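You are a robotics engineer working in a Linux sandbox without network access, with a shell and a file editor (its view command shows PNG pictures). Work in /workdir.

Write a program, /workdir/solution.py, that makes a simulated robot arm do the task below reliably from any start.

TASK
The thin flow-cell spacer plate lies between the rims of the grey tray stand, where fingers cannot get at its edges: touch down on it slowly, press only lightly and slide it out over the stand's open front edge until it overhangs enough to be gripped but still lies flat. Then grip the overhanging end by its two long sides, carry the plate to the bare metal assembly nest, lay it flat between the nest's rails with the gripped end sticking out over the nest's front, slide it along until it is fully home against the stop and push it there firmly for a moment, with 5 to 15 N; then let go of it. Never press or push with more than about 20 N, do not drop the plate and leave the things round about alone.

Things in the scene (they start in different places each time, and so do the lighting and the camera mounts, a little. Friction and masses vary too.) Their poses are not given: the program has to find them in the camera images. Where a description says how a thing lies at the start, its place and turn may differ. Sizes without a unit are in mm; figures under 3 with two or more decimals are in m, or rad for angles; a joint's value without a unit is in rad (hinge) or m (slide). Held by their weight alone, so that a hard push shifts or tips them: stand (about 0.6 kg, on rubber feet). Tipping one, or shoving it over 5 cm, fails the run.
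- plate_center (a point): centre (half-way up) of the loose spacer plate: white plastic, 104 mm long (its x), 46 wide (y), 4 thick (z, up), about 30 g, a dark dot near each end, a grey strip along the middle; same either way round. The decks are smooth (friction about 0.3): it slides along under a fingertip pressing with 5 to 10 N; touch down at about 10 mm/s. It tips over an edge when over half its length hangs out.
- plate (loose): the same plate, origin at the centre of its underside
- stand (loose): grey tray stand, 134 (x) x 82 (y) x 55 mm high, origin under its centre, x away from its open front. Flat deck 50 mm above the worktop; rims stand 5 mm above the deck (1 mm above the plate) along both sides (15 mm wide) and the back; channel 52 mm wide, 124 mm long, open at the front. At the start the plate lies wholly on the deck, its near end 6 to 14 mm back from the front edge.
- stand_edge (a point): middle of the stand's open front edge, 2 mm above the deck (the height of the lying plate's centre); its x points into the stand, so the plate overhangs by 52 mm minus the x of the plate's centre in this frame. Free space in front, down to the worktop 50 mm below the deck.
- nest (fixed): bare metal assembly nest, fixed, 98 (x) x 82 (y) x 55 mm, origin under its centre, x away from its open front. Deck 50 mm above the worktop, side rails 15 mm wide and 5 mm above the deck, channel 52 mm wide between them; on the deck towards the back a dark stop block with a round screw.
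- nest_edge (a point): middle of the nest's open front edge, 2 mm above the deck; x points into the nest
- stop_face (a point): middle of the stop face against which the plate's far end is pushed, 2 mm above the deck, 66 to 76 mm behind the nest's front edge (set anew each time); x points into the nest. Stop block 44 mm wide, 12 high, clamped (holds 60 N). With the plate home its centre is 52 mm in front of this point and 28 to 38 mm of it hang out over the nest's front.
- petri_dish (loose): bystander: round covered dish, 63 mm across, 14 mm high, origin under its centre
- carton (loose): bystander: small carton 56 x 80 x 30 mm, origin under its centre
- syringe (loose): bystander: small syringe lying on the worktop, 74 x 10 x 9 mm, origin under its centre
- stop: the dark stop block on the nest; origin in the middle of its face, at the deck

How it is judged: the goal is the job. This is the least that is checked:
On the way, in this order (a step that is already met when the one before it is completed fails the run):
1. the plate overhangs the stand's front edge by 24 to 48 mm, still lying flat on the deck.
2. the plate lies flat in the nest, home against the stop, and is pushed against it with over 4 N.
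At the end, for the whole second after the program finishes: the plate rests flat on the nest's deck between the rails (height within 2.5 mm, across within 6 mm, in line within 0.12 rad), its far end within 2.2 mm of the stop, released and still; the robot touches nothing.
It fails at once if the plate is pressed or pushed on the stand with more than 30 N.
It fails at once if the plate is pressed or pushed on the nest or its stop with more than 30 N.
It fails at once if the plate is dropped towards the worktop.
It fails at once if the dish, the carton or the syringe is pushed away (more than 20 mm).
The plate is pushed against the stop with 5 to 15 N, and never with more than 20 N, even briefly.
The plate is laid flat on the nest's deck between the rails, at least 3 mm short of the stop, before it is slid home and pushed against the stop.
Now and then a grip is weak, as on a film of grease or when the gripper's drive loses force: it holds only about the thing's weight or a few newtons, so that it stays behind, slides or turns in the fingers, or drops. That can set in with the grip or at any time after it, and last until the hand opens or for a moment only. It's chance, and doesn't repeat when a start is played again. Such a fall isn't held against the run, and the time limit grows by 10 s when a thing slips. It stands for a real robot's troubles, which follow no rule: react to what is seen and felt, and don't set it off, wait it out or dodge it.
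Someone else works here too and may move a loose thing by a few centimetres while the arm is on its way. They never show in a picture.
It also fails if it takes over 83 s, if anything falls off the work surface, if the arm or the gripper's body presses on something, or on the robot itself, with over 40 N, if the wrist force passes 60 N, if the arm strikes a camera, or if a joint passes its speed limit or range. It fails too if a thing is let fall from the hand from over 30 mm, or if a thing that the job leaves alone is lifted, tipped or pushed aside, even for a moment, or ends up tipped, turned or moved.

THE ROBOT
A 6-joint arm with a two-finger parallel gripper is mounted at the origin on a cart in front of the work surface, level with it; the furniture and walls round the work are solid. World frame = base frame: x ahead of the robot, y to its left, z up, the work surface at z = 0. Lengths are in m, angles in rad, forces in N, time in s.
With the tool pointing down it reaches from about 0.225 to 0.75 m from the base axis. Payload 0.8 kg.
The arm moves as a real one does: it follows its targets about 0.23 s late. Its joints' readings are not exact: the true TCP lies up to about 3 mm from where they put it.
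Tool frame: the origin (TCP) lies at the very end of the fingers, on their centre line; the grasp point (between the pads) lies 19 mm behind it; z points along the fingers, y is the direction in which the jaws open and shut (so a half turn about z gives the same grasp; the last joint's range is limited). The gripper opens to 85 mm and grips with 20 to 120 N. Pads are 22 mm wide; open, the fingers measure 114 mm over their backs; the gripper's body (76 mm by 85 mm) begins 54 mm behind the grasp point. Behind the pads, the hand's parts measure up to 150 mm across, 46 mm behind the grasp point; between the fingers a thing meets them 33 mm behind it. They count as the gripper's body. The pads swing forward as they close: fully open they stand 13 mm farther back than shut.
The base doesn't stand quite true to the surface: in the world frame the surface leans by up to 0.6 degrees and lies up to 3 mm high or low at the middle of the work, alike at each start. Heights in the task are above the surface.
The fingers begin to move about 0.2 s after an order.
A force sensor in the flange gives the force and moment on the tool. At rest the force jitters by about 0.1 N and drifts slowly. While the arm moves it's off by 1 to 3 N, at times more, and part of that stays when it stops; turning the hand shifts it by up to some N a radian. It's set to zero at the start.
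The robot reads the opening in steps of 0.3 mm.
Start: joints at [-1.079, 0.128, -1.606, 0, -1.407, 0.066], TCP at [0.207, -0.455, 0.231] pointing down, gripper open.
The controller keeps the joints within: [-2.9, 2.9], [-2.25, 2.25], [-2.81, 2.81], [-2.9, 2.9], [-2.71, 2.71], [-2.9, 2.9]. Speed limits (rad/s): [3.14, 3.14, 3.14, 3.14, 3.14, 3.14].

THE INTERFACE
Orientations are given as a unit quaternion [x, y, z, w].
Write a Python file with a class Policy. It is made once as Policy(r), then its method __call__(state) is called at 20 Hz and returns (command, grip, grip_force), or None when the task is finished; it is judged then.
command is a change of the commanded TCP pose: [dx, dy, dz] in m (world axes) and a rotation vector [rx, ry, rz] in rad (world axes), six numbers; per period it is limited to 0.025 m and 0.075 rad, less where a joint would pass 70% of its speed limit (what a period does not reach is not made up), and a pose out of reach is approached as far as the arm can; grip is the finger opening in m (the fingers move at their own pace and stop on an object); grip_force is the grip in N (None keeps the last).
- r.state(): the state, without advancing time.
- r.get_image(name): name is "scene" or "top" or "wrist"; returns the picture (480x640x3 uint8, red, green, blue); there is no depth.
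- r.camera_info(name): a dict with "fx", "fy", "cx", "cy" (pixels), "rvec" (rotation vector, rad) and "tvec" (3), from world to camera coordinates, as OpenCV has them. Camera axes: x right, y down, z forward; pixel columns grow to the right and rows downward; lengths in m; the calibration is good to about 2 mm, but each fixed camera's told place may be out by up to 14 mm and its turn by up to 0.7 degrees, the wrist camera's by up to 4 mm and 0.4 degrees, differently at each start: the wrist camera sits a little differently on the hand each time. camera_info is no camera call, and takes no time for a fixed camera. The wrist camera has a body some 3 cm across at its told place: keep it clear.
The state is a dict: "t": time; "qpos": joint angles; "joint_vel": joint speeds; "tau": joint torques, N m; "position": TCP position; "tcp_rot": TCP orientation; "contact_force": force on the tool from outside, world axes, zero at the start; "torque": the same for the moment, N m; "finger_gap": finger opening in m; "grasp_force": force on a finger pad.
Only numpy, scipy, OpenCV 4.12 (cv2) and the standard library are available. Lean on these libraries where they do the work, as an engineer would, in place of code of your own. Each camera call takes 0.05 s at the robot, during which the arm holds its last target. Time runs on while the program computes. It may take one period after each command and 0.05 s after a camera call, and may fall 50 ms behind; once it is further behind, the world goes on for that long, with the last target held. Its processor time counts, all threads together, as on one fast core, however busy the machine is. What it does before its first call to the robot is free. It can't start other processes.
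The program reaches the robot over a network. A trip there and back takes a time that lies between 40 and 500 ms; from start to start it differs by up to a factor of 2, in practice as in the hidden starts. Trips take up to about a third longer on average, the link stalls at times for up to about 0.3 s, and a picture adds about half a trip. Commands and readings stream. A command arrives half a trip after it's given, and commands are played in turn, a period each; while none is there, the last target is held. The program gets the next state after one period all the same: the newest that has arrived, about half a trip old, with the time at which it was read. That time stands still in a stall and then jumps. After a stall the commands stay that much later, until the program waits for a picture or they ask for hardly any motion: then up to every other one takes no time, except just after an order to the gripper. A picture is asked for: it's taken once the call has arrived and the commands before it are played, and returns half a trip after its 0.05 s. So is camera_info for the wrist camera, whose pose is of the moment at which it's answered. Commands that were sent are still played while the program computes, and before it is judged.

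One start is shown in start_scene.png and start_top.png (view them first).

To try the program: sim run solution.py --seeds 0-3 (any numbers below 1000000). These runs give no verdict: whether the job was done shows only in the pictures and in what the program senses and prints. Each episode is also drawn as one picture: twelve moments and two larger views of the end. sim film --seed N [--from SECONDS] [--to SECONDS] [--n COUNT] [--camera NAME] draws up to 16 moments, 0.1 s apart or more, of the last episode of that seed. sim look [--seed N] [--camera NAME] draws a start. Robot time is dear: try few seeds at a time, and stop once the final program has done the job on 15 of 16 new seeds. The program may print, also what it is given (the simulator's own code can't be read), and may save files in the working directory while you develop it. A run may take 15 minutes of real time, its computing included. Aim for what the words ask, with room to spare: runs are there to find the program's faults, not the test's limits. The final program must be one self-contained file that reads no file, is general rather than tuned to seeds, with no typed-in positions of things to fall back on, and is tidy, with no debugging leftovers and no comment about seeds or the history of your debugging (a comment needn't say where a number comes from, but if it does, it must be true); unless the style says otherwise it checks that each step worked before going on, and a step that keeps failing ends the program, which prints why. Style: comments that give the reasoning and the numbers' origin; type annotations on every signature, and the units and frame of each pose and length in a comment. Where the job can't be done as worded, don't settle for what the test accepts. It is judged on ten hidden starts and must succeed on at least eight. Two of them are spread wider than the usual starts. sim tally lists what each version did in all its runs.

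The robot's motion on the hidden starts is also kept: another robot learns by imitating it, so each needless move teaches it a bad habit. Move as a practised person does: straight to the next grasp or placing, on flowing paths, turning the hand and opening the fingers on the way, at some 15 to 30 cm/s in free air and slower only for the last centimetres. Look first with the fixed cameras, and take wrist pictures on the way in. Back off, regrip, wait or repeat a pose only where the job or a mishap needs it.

View /workdir/start_scene.png

View /workdir/start_top.png

```bash
cd /workdir; ls -la; sim --help; sim run --help; sim look --help; sim film --help; nproc; python3 -V
```

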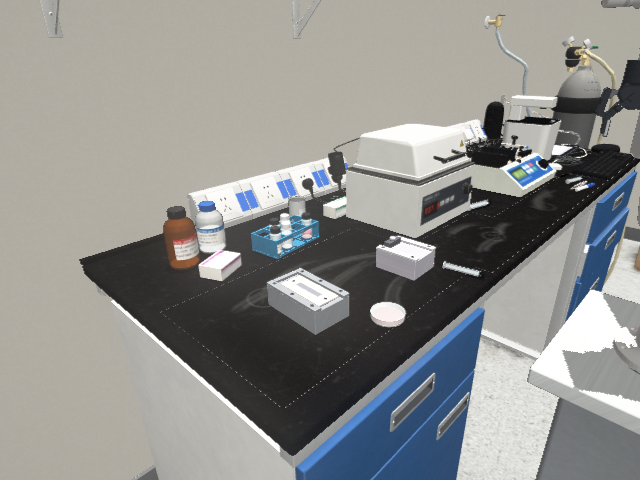

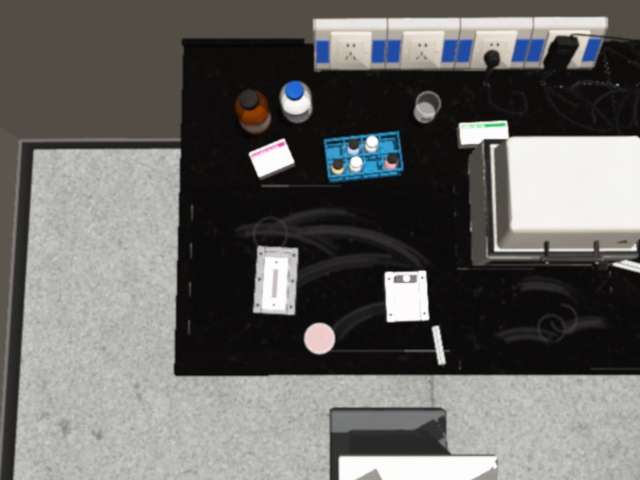

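```text
total 744
drwxr-xr-x  3 agent agent   4096 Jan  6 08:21 .
drwxr-xr-x 23 root  root    4096 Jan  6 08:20 ..
drwxr-xr-x  2 agent agent   4096 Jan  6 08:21 pics
-rw-r--r--  1 agent agent 407754 Jan  1  1970 start_scene.png
-rw-r--r--  1 agent agent 336448 Jan  1  1970 start_top.png
usage: sim [-h] {run,look,film,tally} ...

positional arguments:
  {run,look,film,tally}

options:
  -h, --help            show this help message and exit
usage: sim run [-h] [--seeds SEEDS] [--film] program

positional arguments:
  program

options:
  -h, --help     show this help message and exit
  --seeds SEEDS
  --film
usage: sim look [-h] [--seed SEED] [--camera CAMERA]

options:
  -h, --help       show this help message and exit
  --seed SEED
  --camera CAMERA
usage: sim film [-h] [--seed SEED] [--from START] [--to STOP] [--n N]
                [--camera CAMERA]

options:
  -h, --help       show this help message and exit
  --seed SEED
  --from START
  --to STOP
  --n N
  --camera CAMERA
4
Python 3.13.15
```

```bash
cd /workdir; for s in 0 1 2 3; do sim look --seed $s --camera top; done; sim look --seed 0 --camera wrist; sim look --seed 1;  ls pics; python3 -c "import matplotlib, PIL"; pip list 2>/dev/null
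```

```text
picture: /workdir/pics/look_1.png
picture: /workdir/pics/look_2.png
picture: /workdir/pics/look_3.png
picture: /workdir/pics/look_4.png
picture: /workdir/pics/look_5.png
picture: /workdir/pics/look_6.png
look_1.png
look_2.png
look_3.png
look_4.png
look_5.png
look_6.png
Traceback (most recent call last):
  File "<string>", line 1, in <module>
    import matplotlib, PIL
ModuleNotFoundError: No module named 'matplotlib'
```

```bash
cd /workdir; python3 -c "
import cv2,numpy as np
I=[cv2.imread(f'pics/look_{i}.png') for i in range(1,7)]
print([i.shape for i in I])
cv2.imwrite('m.png',np.vstack([np.hstack(I[0:2]),np.hstack(I[2:4])]))
"
```

View /workdir/m.png

View /workdir/pics/look_5.png

View /workdir/pics/look_6.png

```text
[(480, 640, 3), (480, 640, 3), (480, 640, 3), (480, 640, 3), (480, 640, 3), (480, 640, 3)]
```

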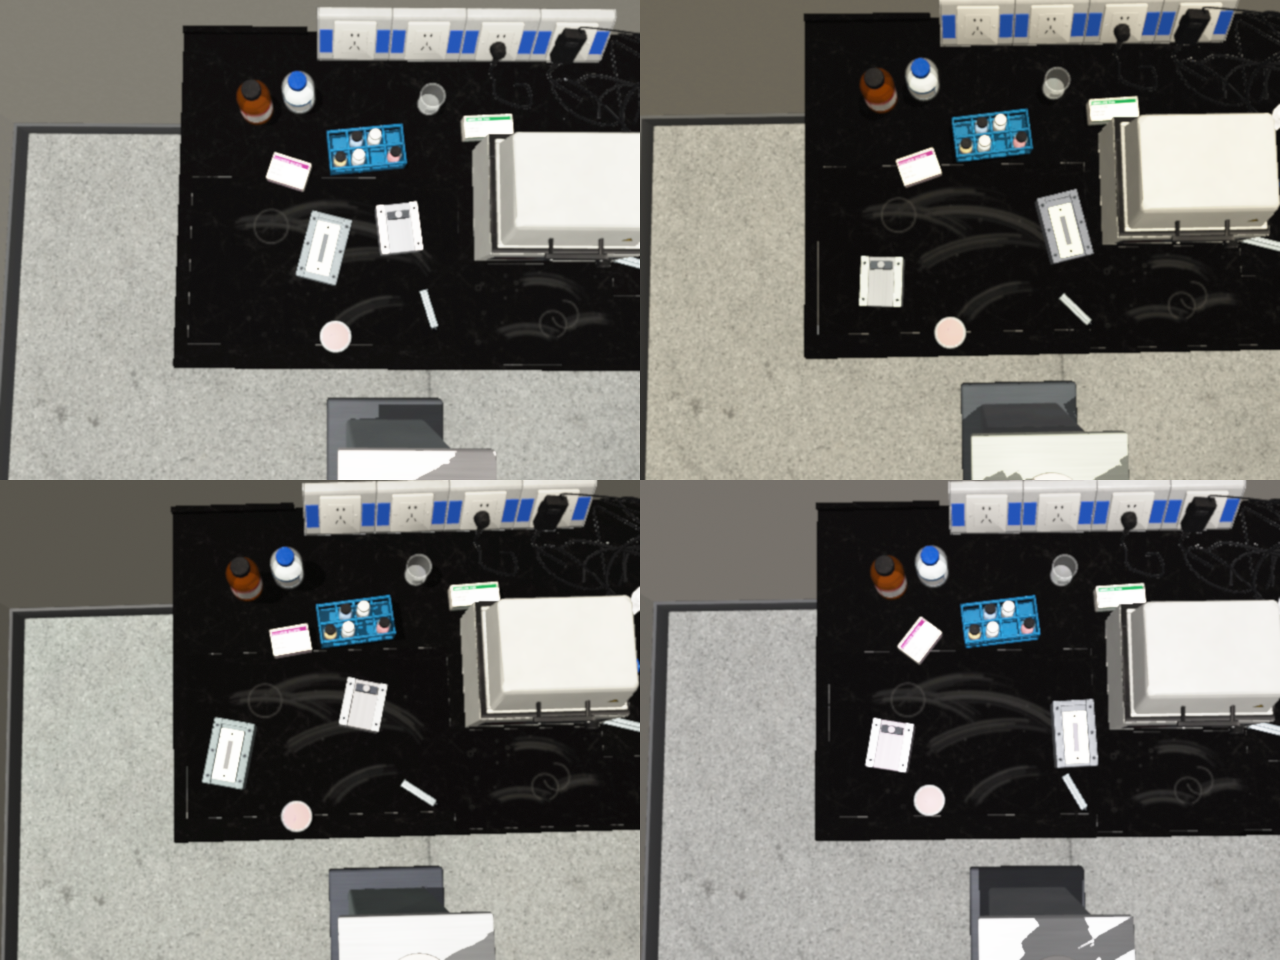

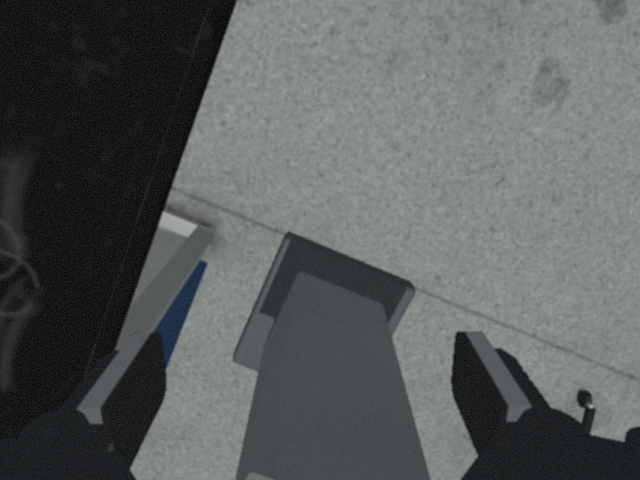

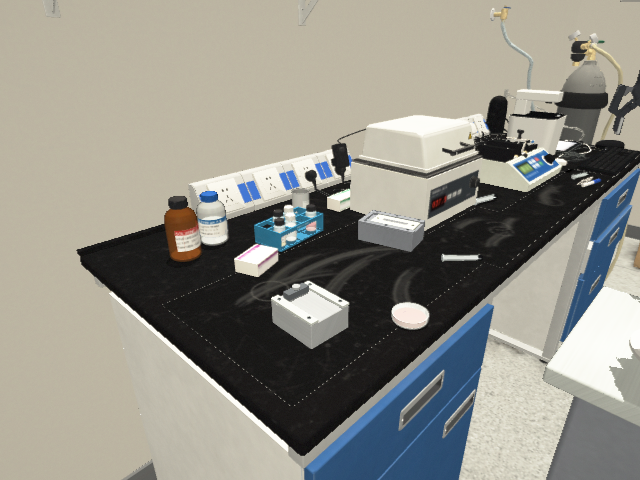

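```bash
cd /workdir; mkdir -p d; cat > probe.py <<'E'
import numpy as np, cv2, pickle, time, os
from scipy.spatial.transform import Rotation as R
np.set_printoptions(precision=4,suppress=True)
class Policy:
    def __init__(s,r):
        s.r=r; s.n=0
        st=r.state(); print(st)
        D={}
        for c in ['top','scene','wrist']:
            ci=r.camera_info(c); print(c,ci,r.state()['t'])
            im=r.get_image(c); print(r.state()['t'])
            Rm=R.from_rotvec(ci['rvec']).as_matrix(); p=-Rm.T@np.array(ci['tvec']); print(p,Rm.T)
            D[c]=(im,ci)
        Rt=R.from_quat(st['tcp_rot']).as_matrix(); print('tool',Rt); print('cam in tool',Rt.T@(p-st['position']),Rt.T@Rm.T)
        pickle.dump(D,open(f'd/probe{len(os.listdir("d"))}.pkl','wb'))
    def __call__(s,st):
        s.n+=1
        print(s.n,round(st['t'],3),np.array(st['position']),np.array(st['contact_force']),round(st['finger_gap'],4))
        if s.n>45: return None
        return ([0,0,0.005 if 5<=s.n<15 else 0,0,0,0],0.085 if s.n<5 else 0,None)
E
sim run probe.py --seeds 0
```

```text
seed 0: ran (4.13 s)
  peaks (forces smoothed over 0.04 s; joint_speed as a share of its limit): {'wrist_N': 0.51, 'joint_speed': 0.07}
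  printed:
    {'t': 0.0, 'qpos': array([-1.0793,  0.1286, -1.6073,  0.0001, -1.407 ,  0.0659]), 'joint_vel': array([ 0.001 , -0.0005, -0.0018, -0.0012, -0.002 , -0.0001]), 'tau': array([  0.0882, -15.6292,  12.6871,  -0.5465,  -0.03  ,   0.0142]), 'position': array([ 0.2064, -0.4551,  0.2307]), 'tcp_rot': array([ 0.8405, -0.5417, -0.0005, -0.0004]), 'contact_force': array([0., 0., 0.]), 'torque': array([-0.0001, -0.0009,  0.0005]), 'grasp_force': 0.0, 'finger_gap': 0.085475}
    top {'fx': 658.7569200909297, 'fy': 658.7569200909297, 'cx': 325.0648993593026, 'cy': 243.87596244488125, 'rvec': array([ 2.1646, -2.1706,  0.1245]), 'tvec': array([0.1901, 0.5714, 1.3203])} 0.0
    0.125
    [0.4243 0.1959 1.3738] [[-0.003  -0.994   0.1092]
     [-1.      0.0024 -0.0055]
     [ 0.0052 -0.1093 -0.994 ]]
    scene {'fx': 427.506927183089, 'fy': 427.506927183089, 'cx': 323.64028083406936, 'cy': 249.43280996851763, 'rvec': array([ 0.8162, -2.2341,  1.3843]), 'tvec': array([0.5005, 0.1464, 0.6477])} 0.125
    0.2667
    [0.0324 0.7135 0.4258] [[-0.7557 -0.2725  0.5955]
     [-0.6545  0.3436 -0.6735]
     [-0.0211 -0.8987 -0.438 ]]
    wrist {'fx': 491.0746586907955, 'fy': 491.0746586907955, 'cx': 322.1029449747626, 'cy': 234.76262708138984, 'rvec': array([-0.6423,  2.975 ,  0.457 ]), 'tvec': array([-0.0049,  0.4382,  0.528 ])} 0.3583
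    0.5083
    [ 0.2333 -0.5271  0.3721] [[-0.9109 -0.3936 -0.1236]
     [-0.4126  0.8689  0.2734]
     [-0.0002  0.3001 -0.9539]]
    tool [[ 0.413  -0.9107 -0.0005]
     [-0.9107 -0.413   0.0012]
     [-0.0013 -0.0001 -1.    ]]
    cam in tool [ 0.0766  0.0053 -0.1415] [[-0.0005 -0.9543 -0.2989]
     [ 1.     -0.0005 -0.0003]
     [ 0.0001 -0.2989  0.9543]]
    1 0.508 [ 0.2064 -0.455   0.2307] [-0.0389  0.0408 -0.2052] 0.0855
    2 0.558 [ 0.2064 -0.455   0.2306] [-0.3691 -0.0969  0.11  ] 0.0855
    3 0.617 [ 0.2064 -0.455   0.2307] [ 0.1279 -0.1665  0.2255] 0.0855
    4 0.667 [ 0.2064 -0.455   0.2307] [-0.1944  0.1593  0.0887] 0.0855
    5 0.708 [ 0.2064 -0.455   0.2307] [-0.1152 -0.1776 -0.0171] 0.0855
    6 0.758 [ 0.2064 -0.455   0.2307] [-0.0276  0.149   0.1424] 0.0855
    7 0.808 [ 0.2064 -0.455   0.2307] [ 0.1081 -0.2563  0.0603] 0.0849
    8 0.867 [ 0.2064 -0.455   0.2306] [ 0.0207 -0.1043 -0.3301] 0.0849
    9 0.917 [ 0.2063 -0.4549  0.2311] [ 0.1245 -0.0461 -0.8731] 0.0849
    10 0.967 [ 0.2062 -0.4547  0.2327] [-0.4884 -0.4357 -1.2601] 0.0849
    11 1.008 [ 0.2062 -0.4547  0.2352] [ 0.363   0.4252 -1.442 ] 0.0826
    12 1.067 [ 0.2064 -0.455   0.2398] [-0.2337  0.912  -0.5671] 0.075
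    13 1.108 [ 0.2065 -0.4552  0.2435] [ 0.0943  0.4311 -1.0683] 0.0694
    14 1.158 [ 0.2066 -0.4554  0.2482] [ 0.0596 -0.0686 -0.6101] 0.0623
    15 1.208 [ 0.2066 -0.4555  0.253 ] [ 0.5599  0.7812 -0.8715] 0.055
    16 1.258 [ 0.2066 -0.4555  0.2578] [-0.3069  0.0197 -0.334 ] 0.0473
    17 1.317 [ 0.2066 -0.4555  0.2635] [-1.1399  0.3052 -1.1296] 0.0381
    18 1.358 [ 0.2067 -0.4555  0.2675] [-0.3692  1.135  -1.0076] 0.0316
    19 1.408 [ 0.2067 -0.4556  0.2718] [ 0.0473  1.2115 -0.6578] 0.0237
    20 1.458 [ 0.2068 -0.4557  0.2751] [ 0.0725 -0.129  -0.7502] 0.0158
    21 1.517 [ 0.2068 -0.4557  0.2775] [-0.0122  0.5166 -0.3012] 0.0068
    22 1.558 [ 0.2067 -0.4556  0.2785] [-0.6666  0.1724 -0.4722] 0.0011
    23 1.608 [ 0.2066 -0.4555  0.2793] [-0.0572  0.6483 -0.3082] 0.0
    24 1.658 [ 0.2065 -0.4554  0.2798] [ 0.3932  0.3266 -0.4649] 0.0
    25 1.708 [ 0.2065 -0.4553  0.2802] [ 0.1083  0.3689 -0.5893] 0.0
    26 1.758 [ 0.2065 -0.4553  0.2805] [ 0.1824  0.138  -0.9992] 0.0
    27 1.808 [ 0.2065 -0.4553  0.2807] [ 0.1916  0.4641 -0.9153] 0.0
    28 1.858 [ 0.2065 -0.4553  0.2808] [ 0.0233 -0.1727 -0.9522] 0.0
    29 1.908 [ 0.2065 -0.4553  0.2809] [ 0.255   0.142  -0.9229] 0.0
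    30 1.967 [ 0.2065 -0.4553  0.281 ] [ 0.3969  0.2805 -0.8534] 0.0
    31 2.008 [ 0.2065 -0.4553  0.2811] [ 0.3845  0.4224 -0.7681] 0.0
    32 2.067 [ 0.2065 -0.4553  0.2812] [ 0.411   0.2144 -1.127 ] 0.0
    33 2.108 [ 0.2065 -0.4553  0.2812] [ 0.0247  0.4445 -1.0499] 0.0
    34 2.158 [ 0.2065 -0.4553  0.2812] [ 0.0267  0.6528 -1.0808] 0.0
    35 2.208 [ 0.2065 -0.4553  0.2812] [-0.2297  0.6075 -0.9976] 0.0
    36 2.267 [ 0.2065 -0.4553  0.2812] [ 0.1054  0.3033 -0.889 ] 0.0
    37 2.317 [ 0.2065 -0.4554  0.2812] [ 0.2215  0.5418 -1.1741] 0.0
    38 2.367 [ 0.2065 -0.4554  0.2813] [-0.1486  0.691  -1.2735] 0.0
    39 2.408 [ 0.2066 -0.4553  0.2813] [ 0.2778  0.4666 -1.2785] 0.0
    40 2.458 [ 0.2065 -0.4554  0.2813] [ 0.4579  0.507  -1.1333] 0.0
    41 2.517 [ 0.2065 -0.4554  0.2813] [ 0.206   0.4254 -1.1162] 0.0
    42 2.558 [ 0.2065 -0.4554  0.2813] [ 0.2231  0.4561 -0.91  ] 0.0
    43 2.617 [ 0.2065 -0.4554  0.2813] [ 0.247   0.4698 -1.2078] 0.0
    44 2.658 [ 0.2065 -0.4554  0.2813] [ 0.2188  0.5332 -0.9957] 0.0
    45 2.708 [ 0.2065 -0.4554  0.2813] [ 0.1191  0.3597 -0.964 ] 0.0
    46 2.758 [ 0.2065 -0.4554  0.2813] [ 0.1229  0.507  -1.2115] 0.0
seed 0 drawn, picture: /workdir/pics/film_1_0.png
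1 run
```

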